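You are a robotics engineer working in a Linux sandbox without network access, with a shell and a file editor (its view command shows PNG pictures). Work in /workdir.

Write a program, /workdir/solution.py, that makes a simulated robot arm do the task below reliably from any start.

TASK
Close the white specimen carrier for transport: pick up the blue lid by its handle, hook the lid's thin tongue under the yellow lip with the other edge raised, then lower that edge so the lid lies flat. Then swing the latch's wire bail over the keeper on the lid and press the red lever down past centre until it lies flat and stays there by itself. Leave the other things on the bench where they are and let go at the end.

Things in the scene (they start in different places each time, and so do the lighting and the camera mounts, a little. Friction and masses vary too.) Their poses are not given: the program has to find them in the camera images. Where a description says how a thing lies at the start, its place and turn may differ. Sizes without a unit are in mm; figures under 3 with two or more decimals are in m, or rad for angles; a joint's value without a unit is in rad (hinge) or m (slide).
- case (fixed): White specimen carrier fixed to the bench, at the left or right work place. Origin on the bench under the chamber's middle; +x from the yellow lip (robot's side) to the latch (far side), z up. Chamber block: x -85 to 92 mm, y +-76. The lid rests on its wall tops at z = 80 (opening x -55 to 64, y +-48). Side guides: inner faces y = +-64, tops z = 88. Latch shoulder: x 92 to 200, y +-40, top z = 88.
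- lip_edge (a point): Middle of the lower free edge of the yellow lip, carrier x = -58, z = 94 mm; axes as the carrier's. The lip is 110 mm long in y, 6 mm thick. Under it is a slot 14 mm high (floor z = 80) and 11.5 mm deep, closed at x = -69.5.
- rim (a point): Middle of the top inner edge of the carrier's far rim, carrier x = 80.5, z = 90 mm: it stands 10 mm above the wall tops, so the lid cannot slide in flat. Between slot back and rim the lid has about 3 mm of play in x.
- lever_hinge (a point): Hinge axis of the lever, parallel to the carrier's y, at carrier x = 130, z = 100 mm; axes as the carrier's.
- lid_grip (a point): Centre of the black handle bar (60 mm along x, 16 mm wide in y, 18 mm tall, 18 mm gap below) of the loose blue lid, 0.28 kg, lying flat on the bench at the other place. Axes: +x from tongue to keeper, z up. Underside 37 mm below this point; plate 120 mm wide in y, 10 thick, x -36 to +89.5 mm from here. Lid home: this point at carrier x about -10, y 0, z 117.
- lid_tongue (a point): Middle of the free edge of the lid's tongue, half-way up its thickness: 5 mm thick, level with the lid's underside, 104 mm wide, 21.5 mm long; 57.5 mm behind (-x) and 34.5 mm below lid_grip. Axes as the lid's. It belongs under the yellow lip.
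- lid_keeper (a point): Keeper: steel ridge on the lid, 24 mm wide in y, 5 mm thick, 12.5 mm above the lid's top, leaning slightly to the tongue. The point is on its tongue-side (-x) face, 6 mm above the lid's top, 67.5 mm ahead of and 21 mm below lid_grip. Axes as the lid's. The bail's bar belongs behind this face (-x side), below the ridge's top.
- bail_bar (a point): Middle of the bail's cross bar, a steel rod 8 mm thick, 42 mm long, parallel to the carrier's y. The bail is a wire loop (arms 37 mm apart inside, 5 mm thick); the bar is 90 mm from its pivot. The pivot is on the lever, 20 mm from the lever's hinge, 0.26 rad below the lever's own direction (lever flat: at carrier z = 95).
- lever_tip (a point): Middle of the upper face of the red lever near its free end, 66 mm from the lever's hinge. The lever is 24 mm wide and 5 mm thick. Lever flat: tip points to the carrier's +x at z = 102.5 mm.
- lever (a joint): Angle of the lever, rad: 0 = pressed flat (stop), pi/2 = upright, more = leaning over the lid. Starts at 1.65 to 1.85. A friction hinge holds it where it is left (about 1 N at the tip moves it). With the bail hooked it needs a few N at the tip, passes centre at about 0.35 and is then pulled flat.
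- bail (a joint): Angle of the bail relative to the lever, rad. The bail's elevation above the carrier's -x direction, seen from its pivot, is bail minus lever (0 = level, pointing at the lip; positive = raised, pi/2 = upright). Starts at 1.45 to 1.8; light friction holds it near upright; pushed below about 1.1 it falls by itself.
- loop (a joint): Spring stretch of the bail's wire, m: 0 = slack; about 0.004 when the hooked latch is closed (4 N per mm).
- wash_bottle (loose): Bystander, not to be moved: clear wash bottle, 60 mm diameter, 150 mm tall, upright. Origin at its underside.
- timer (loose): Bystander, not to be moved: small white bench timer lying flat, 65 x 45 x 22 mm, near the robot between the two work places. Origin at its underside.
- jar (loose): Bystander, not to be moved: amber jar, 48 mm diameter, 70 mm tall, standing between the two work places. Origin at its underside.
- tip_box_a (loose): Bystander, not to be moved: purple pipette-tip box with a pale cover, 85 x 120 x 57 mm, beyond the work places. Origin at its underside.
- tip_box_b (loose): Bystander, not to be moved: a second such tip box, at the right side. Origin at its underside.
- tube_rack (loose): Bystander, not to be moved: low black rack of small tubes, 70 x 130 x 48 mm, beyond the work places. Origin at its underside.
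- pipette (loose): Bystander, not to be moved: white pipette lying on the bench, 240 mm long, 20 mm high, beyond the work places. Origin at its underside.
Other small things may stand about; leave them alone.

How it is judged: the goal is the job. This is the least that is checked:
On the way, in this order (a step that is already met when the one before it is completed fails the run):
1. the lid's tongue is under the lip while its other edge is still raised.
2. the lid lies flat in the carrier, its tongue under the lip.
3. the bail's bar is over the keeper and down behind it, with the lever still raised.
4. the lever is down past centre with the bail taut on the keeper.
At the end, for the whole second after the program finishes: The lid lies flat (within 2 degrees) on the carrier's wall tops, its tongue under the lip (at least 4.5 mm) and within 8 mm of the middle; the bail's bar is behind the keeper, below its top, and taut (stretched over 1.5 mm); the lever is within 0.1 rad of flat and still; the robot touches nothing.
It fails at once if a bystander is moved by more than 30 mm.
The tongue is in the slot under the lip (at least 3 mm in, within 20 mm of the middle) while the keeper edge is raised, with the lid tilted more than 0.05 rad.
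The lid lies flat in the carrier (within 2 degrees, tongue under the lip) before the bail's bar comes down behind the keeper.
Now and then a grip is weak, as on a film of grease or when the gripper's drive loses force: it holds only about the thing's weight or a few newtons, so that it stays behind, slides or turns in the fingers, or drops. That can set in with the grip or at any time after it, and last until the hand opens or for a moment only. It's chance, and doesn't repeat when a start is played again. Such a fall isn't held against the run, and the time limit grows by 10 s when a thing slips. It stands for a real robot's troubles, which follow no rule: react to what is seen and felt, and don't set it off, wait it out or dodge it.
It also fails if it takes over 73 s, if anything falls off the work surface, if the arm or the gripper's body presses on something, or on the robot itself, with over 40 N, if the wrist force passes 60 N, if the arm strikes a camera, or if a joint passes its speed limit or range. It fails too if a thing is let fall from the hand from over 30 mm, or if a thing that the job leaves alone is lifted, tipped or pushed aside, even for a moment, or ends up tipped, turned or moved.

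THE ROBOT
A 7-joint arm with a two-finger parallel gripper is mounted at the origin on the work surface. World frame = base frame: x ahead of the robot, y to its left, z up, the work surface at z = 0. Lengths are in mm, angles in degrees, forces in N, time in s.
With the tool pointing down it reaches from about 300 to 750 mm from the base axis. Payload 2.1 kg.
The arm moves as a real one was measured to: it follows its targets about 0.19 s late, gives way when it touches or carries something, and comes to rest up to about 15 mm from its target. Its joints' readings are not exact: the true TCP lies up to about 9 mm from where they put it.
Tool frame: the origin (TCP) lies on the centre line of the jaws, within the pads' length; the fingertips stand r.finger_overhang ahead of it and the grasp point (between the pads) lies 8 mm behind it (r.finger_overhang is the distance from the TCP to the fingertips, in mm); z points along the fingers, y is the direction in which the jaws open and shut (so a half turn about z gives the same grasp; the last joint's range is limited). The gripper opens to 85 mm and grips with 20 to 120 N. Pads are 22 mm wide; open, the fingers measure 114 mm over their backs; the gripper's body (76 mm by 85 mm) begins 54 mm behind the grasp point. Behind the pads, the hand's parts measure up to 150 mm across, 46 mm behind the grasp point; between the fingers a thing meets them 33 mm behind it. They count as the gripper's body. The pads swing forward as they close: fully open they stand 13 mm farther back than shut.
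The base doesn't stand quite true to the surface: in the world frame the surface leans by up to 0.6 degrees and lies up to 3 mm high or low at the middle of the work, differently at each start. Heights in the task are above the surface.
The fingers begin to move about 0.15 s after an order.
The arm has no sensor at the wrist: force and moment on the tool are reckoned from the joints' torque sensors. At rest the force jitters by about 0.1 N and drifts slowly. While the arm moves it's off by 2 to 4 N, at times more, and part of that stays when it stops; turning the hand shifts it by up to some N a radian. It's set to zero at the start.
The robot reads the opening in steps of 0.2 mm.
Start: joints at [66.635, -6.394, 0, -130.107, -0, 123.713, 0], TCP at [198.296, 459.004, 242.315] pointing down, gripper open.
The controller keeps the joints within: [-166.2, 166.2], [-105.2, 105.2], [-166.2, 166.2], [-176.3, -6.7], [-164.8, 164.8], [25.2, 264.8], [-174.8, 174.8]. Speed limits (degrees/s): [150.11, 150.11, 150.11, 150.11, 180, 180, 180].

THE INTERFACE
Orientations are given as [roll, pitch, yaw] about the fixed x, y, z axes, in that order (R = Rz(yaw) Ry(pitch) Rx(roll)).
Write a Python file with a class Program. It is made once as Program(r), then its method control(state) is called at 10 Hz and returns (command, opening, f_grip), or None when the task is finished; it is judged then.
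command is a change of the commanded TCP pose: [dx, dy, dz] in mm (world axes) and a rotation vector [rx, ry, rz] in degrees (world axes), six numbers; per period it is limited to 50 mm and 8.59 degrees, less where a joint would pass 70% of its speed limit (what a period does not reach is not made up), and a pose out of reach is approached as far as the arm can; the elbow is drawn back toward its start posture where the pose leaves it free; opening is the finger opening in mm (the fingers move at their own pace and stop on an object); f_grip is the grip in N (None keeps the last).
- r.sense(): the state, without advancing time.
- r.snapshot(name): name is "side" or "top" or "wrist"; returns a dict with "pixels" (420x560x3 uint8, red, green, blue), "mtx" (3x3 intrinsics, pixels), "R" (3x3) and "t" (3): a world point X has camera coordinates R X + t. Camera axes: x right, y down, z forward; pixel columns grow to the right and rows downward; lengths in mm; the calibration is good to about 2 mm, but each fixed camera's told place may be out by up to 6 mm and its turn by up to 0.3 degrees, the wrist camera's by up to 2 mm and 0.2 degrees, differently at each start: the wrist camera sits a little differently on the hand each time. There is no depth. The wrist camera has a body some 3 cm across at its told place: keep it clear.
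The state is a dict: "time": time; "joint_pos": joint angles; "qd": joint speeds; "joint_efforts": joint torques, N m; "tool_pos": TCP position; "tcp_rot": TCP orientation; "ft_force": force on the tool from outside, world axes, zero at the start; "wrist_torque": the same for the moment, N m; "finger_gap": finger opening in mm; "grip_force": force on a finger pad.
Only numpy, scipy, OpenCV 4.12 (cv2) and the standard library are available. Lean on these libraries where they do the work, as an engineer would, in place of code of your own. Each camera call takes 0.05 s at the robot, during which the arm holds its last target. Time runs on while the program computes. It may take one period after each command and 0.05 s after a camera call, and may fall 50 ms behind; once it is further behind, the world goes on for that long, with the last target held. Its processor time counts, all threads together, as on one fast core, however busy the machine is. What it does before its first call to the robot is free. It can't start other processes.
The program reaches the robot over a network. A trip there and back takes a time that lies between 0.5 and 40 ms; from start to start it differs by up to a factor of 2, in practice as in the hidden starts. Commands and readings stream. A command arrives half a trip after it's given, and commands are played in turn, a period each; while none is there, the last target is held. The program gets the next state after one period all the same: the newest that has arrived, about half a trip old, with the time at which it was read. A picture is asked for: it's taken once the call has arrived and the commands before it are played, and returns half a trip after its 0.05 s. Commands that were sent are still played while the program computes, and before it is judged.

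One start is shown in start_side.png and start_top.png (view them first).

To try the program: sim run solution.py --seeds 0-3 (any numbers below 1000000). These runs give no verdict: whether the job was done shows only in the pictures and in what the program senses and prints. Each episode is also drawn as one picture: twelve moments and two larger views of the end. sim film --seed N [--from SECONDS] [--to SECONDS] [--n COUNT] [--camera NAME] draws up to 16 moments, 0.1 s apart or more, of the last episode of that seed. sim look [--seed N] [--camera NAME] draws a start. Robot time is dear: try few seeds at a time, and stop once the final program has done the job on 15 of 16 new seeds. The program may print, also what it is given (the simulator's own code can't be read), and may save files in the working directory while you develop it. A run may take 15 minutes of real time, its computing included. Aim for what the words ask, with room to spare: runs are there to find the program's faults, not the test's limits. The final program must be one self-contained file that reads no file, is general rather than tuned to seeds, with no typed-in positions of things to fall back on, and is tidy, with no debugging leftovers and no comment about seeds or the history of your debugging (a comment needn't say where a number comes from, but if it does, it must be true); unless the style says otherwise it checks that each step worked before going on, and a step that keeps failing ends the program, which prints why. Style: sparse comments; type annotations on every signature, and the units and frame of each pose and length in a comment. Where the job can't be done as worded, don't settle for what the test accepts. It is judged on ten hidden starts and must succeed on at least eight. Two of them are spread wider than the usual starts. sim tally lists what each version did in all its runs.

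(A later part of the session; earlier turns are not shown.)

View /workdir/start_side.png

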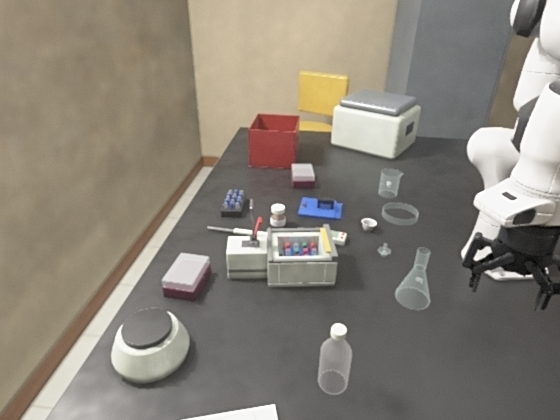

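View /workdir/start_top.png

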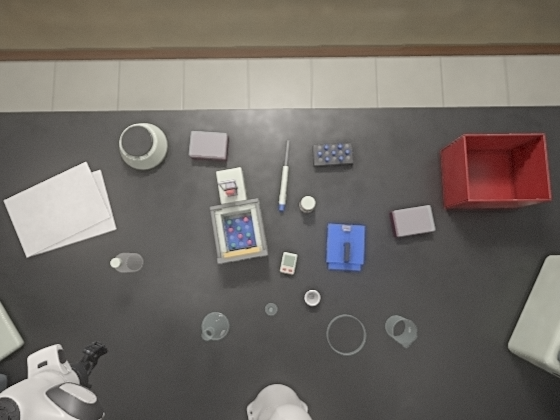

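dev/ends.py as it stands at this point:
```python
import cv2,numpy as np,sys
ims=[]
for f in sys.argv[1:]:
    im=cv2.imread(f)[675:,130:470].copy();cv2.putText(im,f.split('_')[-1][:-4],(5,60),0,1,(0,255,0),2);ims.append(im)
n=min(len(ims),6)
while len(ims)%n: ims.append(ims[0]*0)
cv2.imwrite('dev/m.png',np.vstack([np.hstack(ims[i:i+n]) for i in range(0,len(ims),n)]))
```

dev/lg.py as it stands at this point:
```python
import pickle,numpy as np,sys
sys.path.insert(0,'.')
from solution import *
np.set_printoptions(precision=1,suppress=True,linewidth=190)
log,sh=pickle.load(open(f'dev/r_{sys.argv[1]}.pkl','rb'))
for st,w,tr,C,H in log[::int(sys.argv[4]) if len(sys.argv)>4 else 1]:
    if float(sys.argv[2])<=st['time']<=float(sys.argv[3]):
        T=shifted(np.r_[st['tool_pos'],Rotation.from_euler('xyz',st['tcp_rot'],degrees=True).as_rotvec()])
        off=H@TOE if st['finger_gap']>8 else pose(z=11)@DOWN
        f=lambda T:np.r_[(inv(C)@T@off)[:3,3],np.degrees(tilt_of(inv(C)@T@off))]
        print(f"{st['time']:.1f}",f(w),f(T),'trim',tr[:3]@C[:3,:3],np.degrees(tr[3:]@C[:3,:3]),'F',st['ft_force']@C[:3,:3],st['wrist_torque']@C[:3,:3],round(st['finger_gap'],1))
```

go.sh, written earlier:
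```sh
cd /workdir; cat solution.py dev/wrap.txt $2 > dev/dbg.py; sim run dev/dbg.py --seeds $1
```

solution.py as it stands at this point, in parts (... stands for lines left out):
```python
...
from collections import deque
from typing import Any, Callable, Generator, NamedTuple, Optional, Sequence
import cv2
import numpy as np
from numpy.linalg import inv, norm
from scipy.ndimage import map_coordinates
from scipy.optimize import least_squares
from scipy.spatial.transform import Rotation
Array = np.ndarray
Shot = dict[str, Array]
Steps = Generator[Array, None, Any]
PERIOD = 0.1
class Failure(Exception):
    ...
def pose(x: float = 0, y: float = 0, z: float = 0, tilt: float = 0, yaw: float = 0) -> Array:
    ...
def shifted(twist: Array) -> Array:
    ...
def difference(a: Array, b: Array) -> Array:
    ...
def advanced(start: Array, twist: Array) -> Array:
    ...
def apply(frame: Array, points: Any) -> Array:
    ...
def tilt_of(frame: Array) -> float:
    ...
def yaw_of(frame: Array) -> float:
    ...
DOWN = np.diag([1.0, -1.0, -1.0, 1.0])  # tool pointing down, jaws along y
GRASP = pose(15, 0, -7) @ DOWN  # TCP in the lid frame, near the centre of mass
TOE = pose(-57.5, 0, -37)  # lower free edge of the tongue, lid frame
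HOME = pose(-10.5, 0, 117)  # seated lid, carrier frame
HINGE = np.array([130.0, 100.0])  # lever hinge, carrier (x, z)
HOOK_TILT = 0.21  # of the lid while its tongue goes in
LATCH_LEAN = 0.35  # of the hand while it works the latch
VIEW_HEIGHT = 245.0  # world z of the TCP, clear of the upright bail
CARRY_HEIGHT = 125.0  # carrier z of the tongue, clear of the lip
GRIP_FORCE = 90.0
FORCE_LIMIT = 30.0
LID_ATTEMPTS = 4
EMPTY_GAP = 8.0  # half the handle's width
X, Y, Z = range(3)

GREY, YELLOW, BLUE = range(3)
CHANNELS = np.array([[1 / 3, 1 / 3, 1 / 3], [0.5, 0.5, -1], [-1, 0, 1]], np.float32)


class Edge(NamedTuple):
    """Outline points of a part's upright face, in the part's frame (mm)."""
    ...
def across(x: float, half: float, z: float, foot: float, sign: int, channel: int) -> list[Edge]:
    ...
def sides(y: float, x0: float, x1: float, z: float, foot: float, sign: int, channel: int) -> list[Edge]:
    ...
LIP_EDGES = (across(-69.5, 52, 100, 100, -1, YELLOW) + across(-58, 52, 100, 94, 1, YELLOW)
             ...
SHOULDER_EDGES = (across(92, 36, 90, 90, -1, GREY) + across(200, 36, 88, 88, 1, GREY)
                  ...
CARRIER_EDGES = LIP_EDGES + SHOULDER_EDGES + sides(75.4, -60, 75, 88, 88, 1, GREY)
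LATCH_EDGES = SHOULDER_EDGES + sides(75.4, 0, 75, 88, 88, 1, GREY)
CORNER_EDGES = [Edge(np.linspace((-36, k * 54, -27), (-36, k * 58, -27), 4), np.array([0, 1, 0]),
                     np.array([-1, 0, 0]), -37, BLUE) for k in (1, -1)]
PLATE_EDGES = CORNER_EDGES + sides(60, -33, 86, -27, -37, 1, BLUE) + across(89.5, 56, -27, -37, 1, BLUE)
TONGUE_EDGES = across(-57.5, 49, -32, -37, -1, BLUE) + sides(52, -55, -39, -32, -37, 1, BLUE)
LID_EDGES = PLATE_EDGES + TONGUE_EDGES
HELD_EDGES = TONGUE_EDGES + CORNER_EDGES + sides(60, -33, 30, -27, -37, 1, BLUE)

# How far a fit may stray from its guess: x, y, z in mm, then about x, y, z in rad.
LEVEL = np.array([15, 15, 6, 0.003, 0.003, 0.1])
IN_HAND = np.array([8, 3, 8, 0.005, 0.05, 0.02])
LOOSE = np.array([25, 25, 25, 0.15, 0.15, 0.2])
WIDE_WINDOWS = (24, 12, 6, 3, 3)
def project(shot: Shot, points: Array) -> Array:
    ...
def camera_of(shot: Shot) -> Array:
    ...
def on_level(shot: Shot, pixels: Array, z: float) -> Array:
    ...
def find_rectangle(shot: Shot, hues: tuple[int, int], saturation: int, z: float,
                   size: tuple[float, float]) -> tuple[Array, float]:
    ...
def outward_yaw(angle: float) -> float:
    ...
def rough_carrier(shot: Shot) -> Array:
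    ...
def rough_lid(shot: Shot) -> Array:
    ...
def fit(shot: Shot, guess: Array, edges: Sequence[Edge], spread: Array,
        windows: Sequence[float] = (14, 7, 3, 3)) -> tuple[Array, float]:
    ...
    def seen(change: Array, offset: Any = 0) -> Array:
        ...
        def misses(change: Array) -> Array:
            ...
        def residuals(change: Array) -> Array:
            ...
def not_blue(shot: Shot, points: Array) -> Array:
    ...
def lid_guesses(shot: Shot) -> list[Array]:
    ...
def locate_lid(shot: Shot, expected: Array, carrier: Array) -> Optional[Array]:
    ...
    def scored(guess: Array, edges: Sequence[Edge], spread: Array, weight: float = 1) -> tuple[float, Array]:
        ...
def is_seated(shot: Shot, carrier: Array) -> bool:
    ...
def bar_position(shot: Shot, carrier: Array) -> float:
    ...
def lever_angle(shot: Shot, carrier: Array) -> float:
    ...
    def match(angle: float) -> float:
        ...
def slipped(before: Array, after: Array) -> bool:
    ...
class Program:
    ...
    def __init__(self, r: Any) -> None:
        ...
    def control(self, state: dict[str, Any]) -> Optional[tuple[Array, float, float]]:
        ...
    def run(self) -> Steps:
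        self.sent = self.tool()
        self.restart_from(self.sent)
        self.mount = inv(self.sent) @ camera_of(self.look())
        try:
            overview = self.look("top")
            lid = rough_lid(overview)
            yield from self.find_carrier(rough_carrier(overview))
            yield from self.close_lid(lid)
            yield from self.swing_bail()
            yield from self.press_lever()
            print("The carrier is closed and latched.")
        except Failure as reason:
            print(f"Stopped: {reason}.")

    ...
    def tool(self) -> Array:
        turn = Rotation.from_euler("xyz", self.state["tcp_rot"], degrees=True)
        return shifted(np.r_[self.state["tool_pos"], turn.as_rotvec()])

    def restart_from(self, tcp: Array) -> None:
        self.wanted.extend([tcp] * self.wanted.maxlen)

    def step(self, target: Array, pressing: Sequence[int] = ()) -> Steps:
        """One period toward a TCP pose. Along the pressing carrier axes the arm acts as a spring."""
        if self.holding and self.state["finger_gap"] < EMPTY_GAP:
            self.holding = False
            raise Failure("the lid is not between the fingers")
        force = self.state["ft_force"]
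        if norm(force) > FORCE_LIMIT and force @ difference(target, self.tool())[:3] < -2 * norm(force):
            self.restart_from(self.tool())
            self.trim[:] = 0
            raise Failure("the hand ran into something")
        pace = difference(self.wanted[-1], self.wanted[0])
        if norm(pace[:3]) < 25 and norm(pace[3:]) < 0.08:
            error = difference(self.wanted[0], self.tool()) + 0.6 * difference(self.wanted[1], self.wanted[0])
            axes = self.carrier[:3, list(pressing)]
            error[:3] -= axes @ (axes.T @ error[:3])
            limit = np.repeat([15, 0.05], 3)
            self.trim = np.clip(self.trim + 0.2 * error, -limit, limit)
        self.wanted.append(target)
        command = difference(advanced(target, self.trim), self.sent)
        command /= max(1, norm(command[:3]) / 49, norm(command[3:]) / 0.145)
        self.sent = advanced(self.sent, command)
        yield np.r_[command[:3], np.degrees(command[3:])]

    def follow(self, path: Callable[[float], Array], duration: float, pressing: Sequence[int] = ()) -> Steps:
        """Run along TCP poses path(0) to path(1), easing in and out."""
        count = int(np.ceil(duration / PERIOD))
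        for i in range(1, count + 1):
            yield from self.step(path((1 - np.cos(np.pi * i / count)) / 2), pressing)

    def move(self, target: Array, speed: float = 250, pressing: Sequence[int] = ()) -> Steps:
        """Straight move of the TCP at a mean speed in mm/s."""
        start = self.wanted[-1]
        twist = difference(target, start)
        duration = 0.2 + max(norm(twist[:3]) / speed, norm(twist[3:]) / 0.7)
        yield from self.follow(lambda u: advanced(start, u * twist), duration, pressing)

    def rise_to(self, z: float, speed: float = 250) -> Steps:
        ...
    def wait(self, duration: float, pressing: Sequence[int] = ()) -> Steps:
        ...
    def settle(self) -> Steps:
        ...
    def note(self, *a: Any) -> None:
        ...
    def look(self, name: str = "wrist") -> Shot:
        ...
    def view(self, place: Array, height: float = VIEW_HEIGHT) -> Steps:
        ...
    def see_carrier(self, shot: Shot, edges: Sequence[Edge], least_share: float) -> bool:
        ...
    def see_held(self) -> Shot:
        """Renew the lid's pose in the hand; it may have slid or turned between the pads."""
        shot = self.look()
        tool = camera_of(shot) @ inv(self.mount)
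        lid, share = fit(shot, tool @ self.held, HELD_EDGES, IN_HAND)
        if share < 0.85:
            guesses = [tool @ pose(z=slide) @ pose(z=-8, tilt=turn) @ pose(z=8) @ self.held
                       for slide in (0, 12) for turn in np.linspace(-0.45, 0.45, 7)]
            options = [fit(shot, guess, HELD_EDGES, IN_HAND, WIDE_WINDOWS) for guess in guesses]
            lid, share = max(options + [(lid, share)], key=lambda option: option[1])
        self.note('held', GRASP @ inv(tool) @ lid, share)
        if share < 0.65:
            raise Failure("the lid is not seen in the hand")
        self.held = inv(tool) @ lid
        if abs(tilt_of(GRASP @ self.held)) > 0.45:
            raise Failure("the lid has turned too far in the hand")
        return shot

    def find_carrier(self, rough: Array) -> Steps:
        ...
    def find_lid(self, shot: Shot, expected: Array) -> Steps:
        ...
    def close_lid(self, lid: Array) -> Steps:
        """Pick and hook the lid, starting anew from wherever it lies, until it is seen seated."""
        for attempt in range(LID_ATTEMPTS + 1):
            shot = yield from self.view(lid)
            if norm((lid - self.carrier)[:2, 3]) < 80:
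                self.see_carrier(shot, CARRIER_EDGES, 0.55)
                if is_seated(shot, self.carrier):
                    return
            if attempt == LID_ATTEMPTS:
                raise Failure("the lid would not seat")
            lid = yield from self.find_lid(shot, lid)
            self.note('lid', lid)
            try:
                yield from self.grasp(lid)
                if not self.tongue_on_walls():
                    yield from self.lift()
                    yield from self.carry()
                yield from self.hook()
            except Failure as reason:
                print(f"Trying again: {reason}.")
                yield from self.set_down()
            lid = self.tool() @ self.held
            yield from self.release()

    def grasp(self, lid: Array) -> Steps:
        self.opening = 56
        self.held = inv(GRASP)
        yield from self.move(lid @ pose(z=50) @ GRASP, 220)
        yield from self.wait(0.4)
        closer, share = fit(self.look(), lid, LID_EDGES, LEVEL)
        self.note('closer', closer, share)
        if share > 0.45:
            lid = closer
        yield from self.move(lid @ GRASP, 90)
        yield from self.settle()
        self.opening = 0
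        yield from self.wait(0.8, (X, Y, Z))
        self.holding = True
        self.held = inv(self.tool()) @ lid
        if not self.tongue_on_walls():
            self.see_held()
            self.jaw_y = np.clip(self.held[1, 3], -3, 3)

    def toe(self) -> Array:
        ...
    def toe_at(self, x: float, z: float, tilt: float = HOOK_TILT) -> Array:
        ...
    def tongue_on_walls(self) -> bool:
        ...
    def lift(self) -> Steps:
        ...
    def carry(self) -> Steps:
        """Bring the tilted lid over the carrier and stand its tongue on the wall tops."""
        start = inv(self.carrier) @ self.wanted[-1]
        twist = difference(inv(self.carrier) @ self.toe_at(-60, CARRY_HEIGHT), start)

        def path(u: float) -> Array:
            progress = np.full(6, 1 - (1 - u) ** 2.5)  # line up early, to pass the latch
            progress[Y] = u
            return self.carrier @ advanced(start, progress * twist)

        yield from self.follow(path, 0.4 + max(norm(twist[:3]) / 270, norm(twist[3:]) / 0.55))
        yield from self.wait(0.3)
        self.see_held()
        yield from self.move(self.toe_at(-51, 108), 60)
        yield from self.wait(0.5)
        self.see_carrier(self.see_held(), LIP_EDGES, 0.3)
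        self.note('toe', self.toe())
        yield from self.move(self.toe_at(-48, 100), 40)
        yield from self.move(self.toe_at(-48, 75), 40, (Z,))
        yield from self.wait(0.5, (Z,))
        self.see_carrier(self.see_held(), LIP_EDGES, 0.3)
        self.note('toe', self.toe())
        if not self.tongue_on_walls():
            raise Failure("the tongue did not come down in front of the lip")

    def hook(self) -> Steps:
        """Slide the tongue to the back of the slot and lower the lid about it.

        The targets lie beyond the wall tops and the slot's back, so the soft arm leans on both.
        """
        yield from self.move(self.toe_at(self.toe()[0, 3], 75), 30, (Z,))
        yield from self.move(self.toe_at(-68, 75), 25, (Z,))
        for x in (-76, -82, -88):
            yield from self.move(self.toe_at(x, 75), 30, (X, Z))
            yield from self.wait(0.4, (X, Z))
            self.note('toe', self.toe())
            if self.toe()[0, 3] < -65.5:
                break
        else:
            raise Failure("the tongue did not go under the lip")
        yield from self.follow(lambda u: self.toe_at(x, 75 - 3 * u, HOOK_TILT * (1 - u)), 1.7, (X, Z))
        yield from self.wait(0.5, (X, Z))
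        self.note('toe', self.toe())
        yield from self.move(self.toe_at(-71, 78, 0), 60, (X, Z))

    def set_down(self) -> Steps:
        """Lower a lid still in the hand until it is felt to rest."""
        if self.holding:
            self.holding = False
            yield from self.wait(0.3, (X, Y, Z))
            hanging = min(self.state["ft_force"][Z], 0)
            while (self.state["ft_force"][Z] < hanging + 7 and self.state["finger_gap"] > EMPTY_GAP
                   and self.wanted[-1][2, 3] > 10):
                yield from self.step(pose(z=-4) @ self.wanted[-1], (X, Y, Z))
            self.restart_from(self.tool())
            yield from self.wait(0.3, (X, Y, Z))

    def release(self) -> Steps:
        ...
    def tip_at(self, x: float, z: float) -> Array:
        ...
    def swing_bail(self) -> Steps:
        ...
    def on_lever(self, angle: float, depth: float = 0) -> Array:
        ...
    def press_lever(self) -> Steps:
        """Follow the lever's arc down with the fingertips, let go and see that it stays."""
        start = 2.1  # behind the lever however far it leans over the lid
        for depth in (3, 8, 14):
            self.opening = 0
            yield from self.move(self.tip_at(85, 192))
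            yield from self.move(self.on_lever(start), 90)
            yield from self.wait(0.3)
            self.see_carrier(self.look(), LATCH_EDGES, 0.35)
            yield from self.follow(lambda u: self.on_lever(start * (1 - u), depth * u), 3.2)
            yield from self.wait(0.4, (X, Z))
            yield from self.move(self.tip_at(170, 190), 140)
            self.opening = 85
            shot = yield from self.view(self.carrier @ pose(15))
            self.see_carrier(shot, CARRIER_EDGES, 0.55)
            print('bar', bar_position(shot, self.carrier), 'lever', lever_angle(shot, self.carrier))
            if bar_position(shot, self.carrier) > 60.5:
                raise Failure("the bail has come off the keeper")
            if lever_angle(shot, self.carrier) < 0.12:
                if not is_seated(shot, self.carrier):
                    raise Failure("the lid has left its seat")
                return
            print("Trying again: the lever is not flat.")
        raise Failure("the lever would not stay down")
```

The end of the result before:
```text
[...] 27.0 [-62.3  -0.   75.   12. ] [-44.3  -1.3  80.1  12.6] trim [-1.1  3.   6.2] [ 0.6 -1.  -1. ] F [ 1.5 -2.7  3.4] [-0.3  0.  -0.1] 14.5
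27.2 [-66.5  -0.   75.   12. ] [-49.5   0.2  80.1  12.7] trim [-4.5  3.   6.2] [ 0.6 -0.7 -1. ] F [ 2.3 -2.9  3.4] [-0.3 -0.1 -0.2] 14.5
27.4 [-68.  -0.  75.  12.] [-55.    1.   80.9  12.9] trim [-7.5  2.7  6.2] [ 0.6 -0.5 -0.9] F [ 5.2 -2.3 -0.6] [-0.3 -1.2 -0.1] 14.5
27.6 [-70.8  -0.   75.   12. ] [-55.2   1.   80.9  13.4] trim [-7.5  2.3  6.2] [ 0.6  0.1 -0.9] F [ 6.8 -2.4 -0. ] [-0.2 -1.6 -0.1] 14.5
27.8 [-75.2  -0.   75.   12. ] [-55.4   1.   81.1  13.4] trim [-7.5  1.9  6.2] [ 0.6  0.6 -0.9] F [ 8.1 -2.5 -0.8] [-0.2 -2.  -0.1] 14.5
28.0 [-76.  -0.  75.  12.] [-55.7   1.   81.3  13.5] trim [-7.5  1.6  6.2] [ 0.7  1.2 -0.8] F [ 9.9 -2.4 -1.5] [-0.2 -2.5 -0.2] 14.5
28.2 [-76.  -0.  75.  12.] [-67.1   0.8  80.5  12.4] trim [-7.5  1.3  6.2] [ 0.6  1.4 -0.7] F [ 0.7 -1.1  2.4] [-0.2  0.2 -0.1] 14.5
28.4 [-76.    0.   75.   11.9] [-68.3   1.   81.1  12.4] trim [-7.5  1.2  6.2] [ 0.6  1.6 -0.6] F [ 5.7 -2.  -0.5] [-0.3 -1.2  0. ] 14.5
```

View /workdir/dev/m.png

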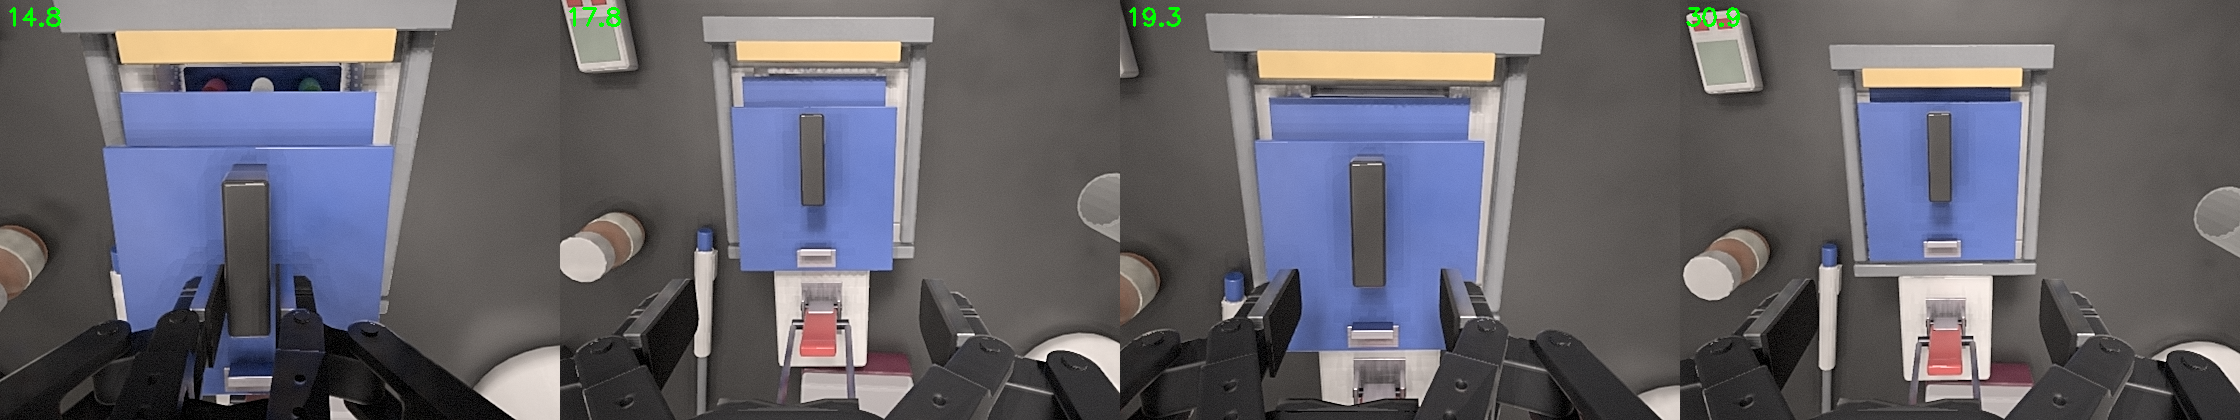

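```bash
cd /workdir; python3 - <<'E'
s=open('solution.py').read()
a=s.index('        yield from self.move(self.toe_at(-48, 100), 40)');b=s.index('    def set_down')
s=s[:a]+'''        yield from self.move(self.toe_at(-48, SLOT_HEIGHT + 1), 35)
        yield from self.wait(0.5)
        self.see_carrier(self.see_held(), LIP_EDGES, 0.3)
        self.note('toe', self.toe())
        if not self.tongue_at_slot():
            raise Failure("the tongue did not come down in front of the lip")

    def hook(self) -> Steps:
        """Slide the tongue to the back of the slot and lower the lid about it.

        It slides clear of the floor, where it would catch on the near wall's edge. The
        later targets lie beyond the slot's back and floor, so the soft arm leans on both.
        """
        front = self.toe()[0, 3]
        for z in (SLOT_HEIGHT, SLOT_HEIGHT + 1, SLOT_HEIGHT - 1.5):
            yield from self.move(self.toe_at(front, z), 30)
            yield from self.settle()
            self.note('toe', self.toe())
            yield from self.move(self.toe_at(-67, z), 25)
            yield from self.move(self.toe_at(-76, z - 2), 30, CONTACT)
            yield from self.wait(0.4, CONTACT)
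            self.note('toe', self.toe())
            if self.toe()[0, 3] < -65:
                break
            print("Trying again: the tongue stopped short of the slot's back.")
            front = -49
        else:
            yield from self.move(self.toe_at(-52, 80, 0.08), 30)
            raise Failure("the tongue did not go under the lip")
        yield from self.move(self.toe_at(-76, 73), 40, CONTACT)
        yield from self.follow(lambda u: self.toe_at(-76, 73 - 3 * u, HOOK_TILT * (1 - u)), 1.7, CONTACT)
        yield from self.wait(0.5, CONTACT)
        self.note('toe', self.toe())
        yield from self.move(self.toe_at(-71, 76, 0), 60, CONTACT)

'''+s[b:]
s=s.replace('tongue_on_walls','tongue_at_slot').replace('(X, Y, Z))','CONTACT)').replace('self.wait(0.4, (X, Z))','self.wait(0.4, CONTACT)')
s=s.replace('and stand its tongue on the wall tops','and its tongue down in front of the slot')
s=s.replace('GRIP_FORCE = ','SLOT_HEIGHT = 83.5  # carrier z of the tongue, half-way up its room in the slot\nGRIP_FORCE = ',1)
s=s.replace('''        if not self.tongue_at_slot():
            self.see_held()
            self.jaw_y = np.clip(self.held[1, 3], -3, 3)
''','''        if self.tongue_at_slot():
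            shot = self.look()
            lid, share = fit(shot, lid, HELD_PLATE_EDGES, IN_HAND)
            self.note('hooked held', GRASP @ self.mount @ inv(camera_of(shot)) @ lid, share)
            if share > 0.7:
                self.held = self.mount @ inv(camera_of(shot)) @ lid
        else:
            self.see_held()
            self.jaw_y = np.clip(self.held[1, 3], -3, 3)
''')
s=s.replace('HELD_EDGES = TONGUE_EDGES + CORNER_EDGES + sides(60, -33, 30, -27, -37, 1, BLUE)','HELD_PLATE_EDGES = CORNER_EDGES + sides(60, -33, 30, -27, -37, 1, BLUE)\nHELD_EDGES = HELD_PLATE_EDGES + TONGUE_EDGES')
# contact is now all-or-nothing
s=s.replace('pressing: Sequence[int] = ()','touching: bool = False').replace(', pressing)',', touching)').replace('CONTACT)','touching=True)')
s=s.replace('Along the pressing carrier axes the arm acts as a spring.','While touching, the arm is left to act as a spring.')
s=s.replace('''            axes = self.carrier[:3, list(pressing)]
            error[:3] -= axes @ (axes.T @ error[:3])
''','''            if touching:
                error[:3] = 0
''')
s=s.replace('X, Y, Z = range(3)\n','').replace('progress[Y]','progress[1]').replace('["ft_force"][Z]','["ft_force"][2]')
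s=s.replace('if share < 0.85:','if share < 0.8:')
open('solution.py','w').write(s)
E
grep -n "pressing\|CONTACT" solution.py; bash dev/go.sh 10-17 > dev/o.txt; grep -vE " (held|carrier|closer|lid) " dev/o.txt | cut -c1-130; grep -E "Trying|Stopped" dev/o.txt
```

```text
seed 10: ran (35.52 s)
  peaks (forces smoothed over 0.04 s; joint_speed as a share of its limit): {'wrist_N': 7.1, 'joint_speed': 0.36}
  printed:
    ID 13880.23
    13.1 toe [-47.   -3.5 105.9] [  0.1 -12.1  -0.2] 0 F [ 0.4  1.  -2. ] gap 14.5 90
    14.6 toe [-45.6   0.1  83.6] [  0.1 -12.3  -0.1] 0 F [ 0.2  1.7 -2.8] gap 14.5 90
    15.4 toe [-46.   -0.2  83.1] [ -0.  -12.3  -0. ] 0 F [ 0.3  2.1 -3.3] gap 14.5 90
    17.5 toe [-68.2  -0.6  82.7] [  0.2 -12.8   0. ] 0 F [ 4.1 -0.  -3.2] gap 14.5 90
    20.2 toe [-68.8  -2.   79.2] [-0.1  0.  -0.1] 0 F [ 3.7 -0.5 -0.4] gap 14.5 90
    bar 45.0
    bar 58.0 lever 0.05
seed 11: ran (37.92 s)
  peaks (forces smoothed over 0.04 s; joint_speed as a share of its limit): {'wrist_N': 5.65, 'joint_speed': 0.32}
  printed:
    ID 13880.73
    15.4 toe [-46.   -1.5 107.4] [ -0.2 -11.5  -0.4] 0 F [-1.8  0.7 -1.6] gap 14.5 88
    16.9 toe [-46.8   1.5  84. ] [ -0.  -12.1  -0.1] 0 F [-1.9  1.1 -2.5] gap 14.5 88
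    17.6 toe [-46.5   0.3  83. ] [ -0.  -12.1  -0.2] 0 F [-1.3  0.5 -3.7] gap 14.5 88
    19.7 toe [-68.1   0.1  83.1] [  0.1 -12.3  -0.1] 0 F [ 3.1  0.8 -3.6] gap 14.5 88
    22.4 toe [-67.6  -3.6  79.5] [-0.1 -0.1 -0.1] 0 F [ 2.  -0.5  1.2] gap 14.5 89
    bar 46.5
    bar 58.0 lever 0.0
seed 12: ran (38.0 s, 0.05 s of it while the program computed)
  peaks (forces smoothed over 0.04 s; joint_speed as a share of its limit): {'wrist_N': 7.18, 'joint_speed': 0.33}
  printed:
    ID 13880.25
    15.5 toe [-48.   -5.  106.6] [ -0.1 -11.9  -0.1] 0 F [-0.7  1.9 -2.9] gap 14.3 91
    16.9 toe [-46.6  -1.3  83.4] [  0.1 -12.   -0.2] 0 F [-0.3  1.3 -1.6] gap 14.3 91
    17.7 toe [-46.2   0.3  83. ] [  0.1 -12.1   0. ] 0 F [-0.8  0.6 -2.6] gap 14.3 91
    19.8 toe [-67.9   1.1  83.8] [ -0.1 -12.8   0. ] 0 F [ 3.6  1.8 -3.6] gap 14.3 91
    22.5 toe [-68.7   1.5  80.1] [0.1 0.  0.1] 0 F [ 2.8  0.9 -1.1] gap 14.3 91
    bar 44.5
    bar 58.5 lever 0.0
seed 13: ran (38.05 s)
  peaks (forces smoothed over 0.04 s; joint_speed as a share of its limit): {'wrist_N': 6.54, 'joint_speed': 0.34}
  printed:
    ID 13880.29
    15.6 toe [-48.7  -4.6 106.3] [  0.1 -11.8  -0.4] 0 F [ 1.4  1.8 -3.2] gap 14.5 90
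    17.1 toe [-46.7  -0.7  83.6] [  0.2 -12.1  -0. ] 0 F [ 3.   2.3 -2.9] gap 14.5 90
    17.9 toe [-46.1   1.1  83.3] [  0.4 -12.2   0.1] 0 F [ 1.8  1.9 -2.5] gap 14.5 90
    20.0 toe [-68.    0.4  83. ] [ -0.2 -12.8  -0. ] 0 F [ 6.4  1.9 -3.8] gap 14.5 90
    22.7 toe [-68.8  -0.2  80.2] [ 0.1  0.1 -0. ] 0 F [ 7.5  1.9 -0.5] gap 14.5 90
    bar 45.0
    bar 58.5 lever 0.0
seed 14: ran (36.56 s)
  peaks (forces smoothed over 0.04 s; joint_speed as a share of its limit): {'wrist_N': 7.81, 'joint_speed': 0.35}
  printed:
    ID 13930.97
    14.2 toe [-48.6  -4.8 106.5] [  0.1 -12.   -0.3] 0 F [-0.4  1.9 -3.1] gap 14.5 90
    15.7 toe [-47.   -1.3  83.4] [  0.1 -11.8  -0. ] 0 F [-0.   0.2 -1.8] gap 14.5 90
    16.5 toe [-46.4  -0.1  82.4] [  0.1 -12.    0.1] 0 F [ 0.1 -0.4 -2.3] gap 14.5 90
    18.5 toe [-67.9   0.   84.4] [ -0.3 -12.7   0.2] 0 F [ 4.   0.8 -4. ] gap 14.5 90
    21.2 toe [-68.8   0.5  79.9] [0.1 0.1 0. ] 0 F [ 4.1  1.6 -0.8] gap 14.5 90
    bar 44.5
    bar 57.5 lever 0.0
seed 15: ran (39.05 s)
  peaks (forces smoothed over 0.04 s; joint_speed as a share of its limit): {'wrist_N': 7.24, 'joint_speed': 0.32}
  printed:
    ID 13931.33
    16.5 toe [-45.5  -4.  107.1] [ -0.8 -12.   -0.4] 0 F [-1.  -2.2 -2.1] gap 14.3 91
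    18.0 toe [-45.   -0.   83.4] [ -0.3 -12.2   0.2] 0 F [ 0.3 -0.9 -1.3] gap 14.3 91
    18.8 toe [-44.7   1.3  82.7] [  0.  -12.2  -0.7] 0 F [-0.1 -1.  -1.6] gap 14.3 91
    20.9 toe [-68.   -1.7  83.4] [  0.2 -12.3   0.1] 0 F [ 4.5 -2.9 -2. ] gap 14.3 91
    23.6 toe [-67.5  -4.1  80.5] [-0.2 -0.  -0.1] 0 F [ 3.7 -3.   0.1] gap 14.3 91
    bar 43.5
    bar 58.0 lever 0.0
seed 16: ran (38.72 s, 0.06 s of it while the program computed)
  peaks (forces smoothed over 0.04 s; joint_speed as a share of its limit): {'wrist_N': 6.75, 'joint_speed': 0.32}
  printed:
    ID 13933.11
    16.3 toe [-50.1  -3.1 107.1] [  0.4 -11.6  -0.2] 0 F [-2.2  1.  -3.4] gap 14.5 90
    17.8 toe [-46.7  -0.9  83.2] [  0.1 -12.1  -0.2] 0 F [-2.   1.1 -2.5] gap 14.5 90
    18.6 toe [-45.7   1.2  82.7] [  0.4 -12.3  -0.2] 0 F [-2.4  0.6 -2.9] gap 14.5 90
    20.7 toe [-68.1   1.1  83. ] [ -0.3 -12.6  -0. ] 0 F [ 2.9  0.5 -3.5] gap 14.5 90
    23.4 toe [-68.6   0.6  80.8] [0.1 0.  0. ] 0 F [ 2.2  0.5 -0.5] gap 14.5 91
    bar 46.0
    bar 58.0 lever 0.0
seed 17: ran (37.05 s, 0.11 s of it while the program computed)
  peaks (forces smoothed over 0.04 s; joint_speed as a share of its limit): {'wrist_N': 8.34, 'joint_speed': 0.3}
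  printed:
    ID 13940.10
    14.5 toe [-47.6  -4.1 109.1] [ -0.4 -11.4  -0.1] 0 F [ 1.7 -0.3 -1.9] gap 14.3 91
    16.0 toe [-46.    0.2  83.9] [ -0.1 -12.2  -0.1] 0 F [ 1.2 -0.8 -0.7] gap 14.3 91
    16.8 toe [-45.6  -1.   83.3] [ -0.3 -12.3  -0.1] 0 F [ 1.9 -0.1 -0.7] gap 14.3 91
    18.9 toe [-68.3  -0.4  82. ] [  0.4 -12.4  -0. ] 0 F [ 5.9 -0.1 -1.6] gap 14.3 90
    21.6 toe [-68.   -1.8  80.5] [-0.1 -0.1 -0.1] 0 F [ 6.9 -2.3  0.8] gap 14.5 91
    bar 49.5
    bar 58.5 lever 0.0
seed 10 drawn, picture: /workdir/pics/film_27_10.png
seed 11 drawn, picture: /workdir/pics/film_27_11.png
seed 12 drawn, picture: /workdir/pics/film_27_12.png
seed 13 drawn, picture: /workdir/pics/film_27_13.png
seed 14 drawn, picture: /workdir/pics/film_27_14.png
seed 15 drawn, picture: /workdir/pics/film_27_15.png
seed 16 drawn, picture: /workdir/pics/film_27_16.png
seed 17 drawn, picture: /workdir/pics/film_27_17.png
8 run
```

```bash
cd /workdir; grep -c "closed and latched" dev/o.txt; grep held dev/o.txt | awk '{print}' | sed 's/.*\] \([01]\.[0-9]*\) F.*/\1/' | sort | head -4; python3 dev/ends.py pics/film_27_*.png; sim tally; python3 dev/lg.py 13931.33 20 36 3 | cut -c1-140
```

View /workdir/dev/m.png

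```text
8
0.82
0.82
0.85
0.85
version 1, dev/p0.py: 8 runs, on seeds 0-7; peak wrist force 0 N, highest fall 0 mm, largest shift of a thing to be left alone 0 mm
version 2, dev/p1.py: 2 runs, on seeds 1-2; peak wrist force 1 N, highest fall 0 mm, largest shift of a thing to be left alone 0 mm
version 3, dev/dbg.py: 1 runs, on seeds 1; peak wrist force 7 N, highest fall 2 mm, largest shift of a thing to be left alone 0 mm
version 4, dev/dbg.py: 4 runs, on seeds 2-5; peak wrist force 11 N, highest fall 0 mm, largest shift of a thing to be left alone 0 mm
version 5, dev/dbg.py: 4 runs, on seeds 6-9; peak wrist force 15 N, highest fall 52 mm, largest shift of a thing to be left alone 9 mm
version 6, dev/dbg.py: 8 runs, on seeds 10-17; peak wrist force 8 N, highest fall 0 mm, largest shift of a thing to be left alone 0 mm
The program as it stands hasn't run.
20.1 [-71.5   0.   82.5  12. ] [-66.8  -1.3  83.   11.9] trim [-1.7  0.8 12.3] [ 1.6 -0.6  0.2] F [ 1.1 -0.2 -2.8] [ 0.1  0.7 -0.1] 14.3
20.4 [-76.    0.   81.5  12. ] [-67.6  -1.8  83.3  12.1] trim [-1.7  0.8 12.3] [ 1.7 -0.6 -0.2] F [ 3.8 -0.9 -2.2] [ 0.2  0.  -0.3] 14.3
20.7 [-76.    0.   81.5  12. ] [-68.   -1.7  83.4  12.3] trim [-1.7  0.8 12.3] [ 1.6 -0.5 -0.3] F [ 5.  -1.8 -2.2] [ 0.4 -0.4 -0.3] 14.3
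21.0 [-76.    0.   78.6  12. ] [-68.   -1.7  83.3  12.3] trim [-1.7  0.8 12.3] [ 1.4 -0.3 -0.4] F [ 4.7 -2.2 -2.2] [ 0.4 -0.4 -0.3] 14.3
21.3 [-76.   0.  73.  12.] [-68.   -1.7  83.2  12.4] trim [-1.7  0.8 12.3] [ 1.3 -0.2 -0.5] F [ 5.3 -1.8 -1. ] [ 0.5 -0.5 -0.3] 14.3
21.6 [-76.    0.   72.8  11.1] [-68.   -2.2  82.4  12.4] trim [-1.7  0.8 12.3] [ 1.2  0.1 -0.5] F [ 5.4 -1.2 -1.3] [ 0.7 -0.5 -0.2] 14.3
21.9 [-76.    0.   72.2   8.7] [-68.1  -2.2  82.7  11.9] trim [-1.7  0.8 12.3] [ 1.   0.3 -0.3] F [ 6.2  0.9 -2.1] [ 0.6 -1.5  0.2] 14.3
22.2 [-76.   -0.   71.4   5.5] [-68.1  -2.2  82.5   9.9] trim [-1.7  0.8 12.3] [ 0.4  0.8 -0.1] F [ 5.9 -2.3  0.5] [ 0.4 -1.6 -0.1] 14.3
22.5 [-76.   -0.   70.6   2.4] [-67.9  -2.8  81.7   6.8] trim [-1.7  0.8 12.3] [-0.3  1.3  0.1] F [ 5.1 -0.3  0.8] [ 0.5 -1.7  0.1] 14.3
22.8 [-76.    0.   70.1   0.4] [-67.6  -3.7  80.3   3.4] trim [-1.7  0.8 12.3] [-0.5  1.8  0.2] F [ 4.1 -1.3 -0.1] [ 0.5 -1.3 -0.1] 14.3
23.1 [-76.  -0.  70.  -0.] [-67.5  -4.   80.4   1. ] trim [-1.7  0.8 12.3] [-0.4  2.   0.4] F [ 4.5 -1.4  1. ] [ 0.5 -1.2 -0.1] 14.3
23.4 [-76.  -0.  70.  -0.] [-67.5  -4.1  80.4   0.1] trim [-1.7  0.8 12.3] [-0.2  2.2  0.5] F [ 3.8 -1.9  0.1] [ 0.3 -1.3 -0.1] 14.3
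23.7 [-73.5  -0.   73.   -0. ] [-67.5  -4.1  80.5  -0. ] trim [-1.7  0.8 12.3] [-0.1  2.2  0.6] F [ 4.5 -2.2 -0.3] [ 0.2 -1.3 -0.2] 14.3
24.0 [-71.   0.  76.  -0.] [-67.5  -4.1  80.8  -0.2] trim [-1.7  0.8 12.3] [-0.   2.1  0.6] F [ 3.4 -1.5 -3.1] [ 0.3 -1.1 -0.3] 14.3
24.3 [-71.   0.  76.  -0.] [-68.6  -3.4  82.2  -0.6] trim [-1.7  0.8 12.3] [0.1 1.8 0.6] F [-0.3 -0.5  0.6] [ 0.2 -0.1 -0. ] 30.2
24.6 [-71.2   0.1  88.1  -0. ] [-69.3  -1.7  83.2  -0.7] trim [-2.5  1.3  9.8] [0.2 1.4 0.5] F [-0.6 -1.8  0.7] [ 0.3 -0.2 -0.2] 56.1
24.9 [-71.5   0.2 111.   -0. ] [-68.5  -0.4  87.3  -0.6] trim [-3.4  1.8  7.5] [0.2 1.2 0.5] F [ 1.1 -1.4  0.1] [ 0.3  0.  -0.3] 56.1
25.2 [-71.1   0.3 159.2  -0. ] [-68.4   1.2 110.5  -0.2] trim [-4.7  1.5  8. ] [0.2 1.  0.4] F [1.2 0.  0.6] [ 0.1  0.1 -0.1] 56.1
25.5 [-66.7  -0.6 189.2  -0.2] [-69.    1.3 150.5  -0.3] trim [-4.7  1.5  8. ] [0.2 1.  0.4] F [ 1.4 -1.1  0.9] [ 0.3  0.  -0.3] 56.1
25.8 [-42.3  -6.3 216.   -1.3] [-67.4   1.  195.    0.1] trim [-4.7  1.5  8. ] [0.2 1.  0.4] F [-0.6 -1.9  0.8] [ 0.3  0.  -0.3] 71.2
26.1 [-42.3  -6.3 216.   -1.3] [-48.9  -7.  219.8  -0.6] trim [-2.6  1.7  5.5] [0.2 1.2 0.4] F [ 0.5 -1.4  1.8] [ 0.2 -0.2 -0.1] 85.1
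26.5 [-28.5  -3.1 214.4   1.1] [-50.6  -4.3 219.   -1.2] trim [-0.7  2.6  2.4] [0.1 1.4 0.5] F [ 0.4 -1.8  1.2] [ 0.4 -0.1 -0.3] 85.1
26.8 [ 51.1  -1.5 203.6  10.8] [-38.6  -2.3 217.4  -0.4] trim [-0.3  2.6  2.3] [0.2 1.5 0.5] F [-0.3 -1.3  1.9] [ 0.4 -0.1 -0.2] 56.1
27.1 [117.4  -0.2 195.7  18.6] [ 34.8  -4.6 210.    8.1] trim [-0.3  2.6  2.3] [0.2 1.5 0.5] F [ 0.1 -1.9  1.5] [ 0.4  0.1 -0.2] 9.3
27.4 [185.    2.5 238.   20.1] [166.2  -1.3 236.3  16.1] trim [1.3 3.4 2.6] [0.2 0.9 0.3] F [ 1.2 -1.2  1.3] [ 0.3  0.3 -0.1] 0.0
27.7 [185.    2.5 216.5  20.1] [178.7   1.9 235.8  17.8] trim [5.8 4.2 4.2] [ 0.2 -0.6 -0.1] F [-0.3 -0.8  1.8] [ 0.3  0.2 -0. ] 0.0
28.0 [185.    2.5 195.   20.1] [186.5   4.5 224.4  19.5] trim [6.6 4.2 4.2] [ 0.2 -1.  -0.2] F [-0.5 -1.6  3.2] [ 0.5  0.1 -0.1] 0.0
28.3 [175.5   2.5 194.5  20.1] [188.8   4.6 195.8  19.7] trim [4.5 2.9 3.5] [ 0.3 -1.2 -0.2] F [ 0.  -2.2  1. ] [ 0.5  0.3 -0.2] 0.0
28.6 [150.5   2.5 193.3  20.1] [184.1   7.4 191.2  20.1] trim [1.3 0.7 4.8] [ 0.4 -1.3 -0.2] F [ 0.8 -1.9  2.5] [ 0.6  0.3 -0.2] 0.0
28.9 [119.5   2.5 191.7  20.1] [160.1   9.  189.5  20.3] trim [1.3 0.7 4.8] [ 0.4 -1.3 -0.2] F [ 0.6 -1.2  1.3] [ 0.4  0.4 -0.1] 0.0
29.2 [ 94.5   2.5 190.5  20.1] [128.2   8.1 190.1  20.3] trim [1.3 0.7 4.8] [ 0.4 -1.3 -0.2] F [ 0.5 -2.3  2.2] [ 0.6  0.4 -0.2] 0.0
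29.5 [ 85.    2.5 190.   20.1] [101.9   6.2 189.   20.3] trim [-0.5 -0.9  5.5] [ 0.6 -1.1 -0.1] F [ 0.6 -1.1  2.2] [ 0.4  0.4 -0.1] 0.0
29.8 [ 85.    2.5 190.   20.1] [ 89.3   2.9 189.3  20.3] trim [-3.1 -2.   6.2] [ 0.9 -1.  -0. ] F [ 1.7 -1.8  1.6] [ 0.4  0.6 -0.3] 0.0
30.1 [ 85.    2.5 190.   20.1] [ 86.    0.7 190.4  20.2] trim [-4.2 -1.3  6.2] [ 1.  -0.9  0. ] F [ 0.3 -0.9  2. ] [ 0.4  0.4 -0.1] 0.0
30.4 [ 85.3   0.7 191.7  20.2] [ 85.5  -1.7 191.9  20.5] trim [-4.4 -0.1  5.9] [ 1.1 -0.7  0.1] F [ 1.  -0.6  2.2] [ 0.3  0.4 -0.1] 0.0
30.8 [ 85.1   2.5 190.2  20.1] [ 84.5  -0.5 191.8  20.5] trim [-4.1  0.6  5.8] [ 1.1 -0.6  0. ] F [ 0.8 -1.2  1.9] [ 0.4  0.4 -0.1] 0.0
31.1 [ 86.9   2.5 168.1  20.1] [ 83.4   0.6 191.7  20.4] trim [-3.2  1.5  5.6] [ 1.2 -0.4 -0.1] F [ 0.8 -1.1  1.8] [ 0.4  0.4 -0.1] 0.0
31.4 [ 88.6   2.5 146.   20.1] [ 80.8   1.5 178.2  20. ] trim [-2.6  1.9  5. ] [ 1.2 -0.4 -0.2] F [ 0.2 -1.6  3.2] [ 0.5  0.3 -0.1] 0.0
31.7 [ 88.7   2.5 144.2  20.1] [ 81.3   2.8 150.6  19.5] trim [1.5 1.9 2.5] [ 1.  -0.6 -0.2] F [ 0.  -1.1  1.1] [ 0.4  0.3 -0.1] 0.0
32.0 [ 89.7   2.5 144.8  20.1] [ 85.4   1.  144.3  19.6] trim [4.9 2.3 2.3] [ 0.8 -0.9 -0.1] F [ 0.4 -1.   2.1] [ 0.4  0.3 -0.1] 0.0
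32.4 [ 95.1   2.5 147.7  20.1] [ 87.2   0.7 145.2  19.9] trim [6.6 3.3 2. ] [ 0.7 -1.1 -0.1] F [ 0.  -1.4  0.9] [ 0.4  0.4 -0.1] 0.0
32.6 [105.1   2.5 151.4  20.1] [ 93.4   2.1 148.7  20.3] trim [7.4 3.9 1.3] [ 0.5 -1.   0.1] F [-0.3 -1.6  1.6] [ 0.4  0.3 -0.1] 0.0
33.0 [119.4   2.5 153.3  20.1] [102.6   3.4 151.   20.8] trim [7.8 3.4 0.9] [ 0.2 -0.6  0.3] F [-2.3 -2.   1.7] [ 0.1  0.7 -0.1] -0.0
33.2 [136.1   2.5 150.8  20.1] [118.2   3.1 152.9  21.1] trim [7.9 3.  1. ] [-0.1 -0.   0.4] F [-2.5 -1.4  2.3] [ 0.4  0.5 -0. ] -0.0
33.5 [152.3   2.5 143.   20.1] [134.9   2.7 150.3  20.6] trim [7.2 2.8 1.5] [-0.3  0.4  0.2] F [-2.  -1.5  2.2] [ 0.5  0.7 -0.1] -0.0
33.9 [164.8   2.5 131.   20.1] [149.8   2.5 143.3  20.1] trim [7.2 2.8 2.2] [-0.3  0.5  0.2] F [-3.  -2.3  2. ] [ 0.4  0.8 -0.1] -0.0
34.1 [172.5   2.5 117.6  20.1] [161.    2.4 133.2  19.8] trim [8.2 2.8 2.3] [-0.2  0.4  0.2] F [-3.2 -1.6  2.9] [ 0.4  0.7 -0.1] -0.0
34.5 [175.2   2.5 109.7  20.1] [168.5   2.2 120.9  19.4] trim [10.   2.8  1.5] [0.2 0.1 0.3] F [-0.5 -1.   3. ] [ 0.6  0.7 -0.2] 0.0
34.8 [176.3   2.5 105.   20.1] [175.8   1.2 111.5  19.6] trim [10.4  3.2  0.7] [ 0.7 -0.3  0.4] F [ 0.8 -1.   1.6] [ 0.4  0.5 -0.1] 0.0
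35.0 [176.7   2.5 103.3  20.1] [179.5   0.7 106.8  19.9] trim [8.6 4.3 0.4] [ 1.  -0.4  0.6] F [-2.8 -2.7  4.6] [ 0.1  0.6 -0.2] -0.0
35.4 [176.7   2.5 103.3  20.1] [180.    1.2 106.8  20. ] trim [8.6 4.3 0.4] [ 1.1 -0.4  0.7] F [-3.4 -3.6  5. ] [-0.1  0.6 -0.2] 0.0
35.6 [175.9   2.5 113.4  20.1] [180.6   1.7 106.8  20. ] trim [ 7.   4.6 -1. ] [ 1.2 -0.4  0.7] F [-2.3 -2.7  4.9] [-0.1  0.7 -0.2] 0.0
36.0 [172.8   2.5 154.2  20.1] [181.6   3.4 107.9  20.2] trim [ 5.2  4.6 -2.2] [ 1.1 -0.4  0.7] F [-0.4 -1.   1. ] [ 0.3  0.3 -0. ] 0.0
```

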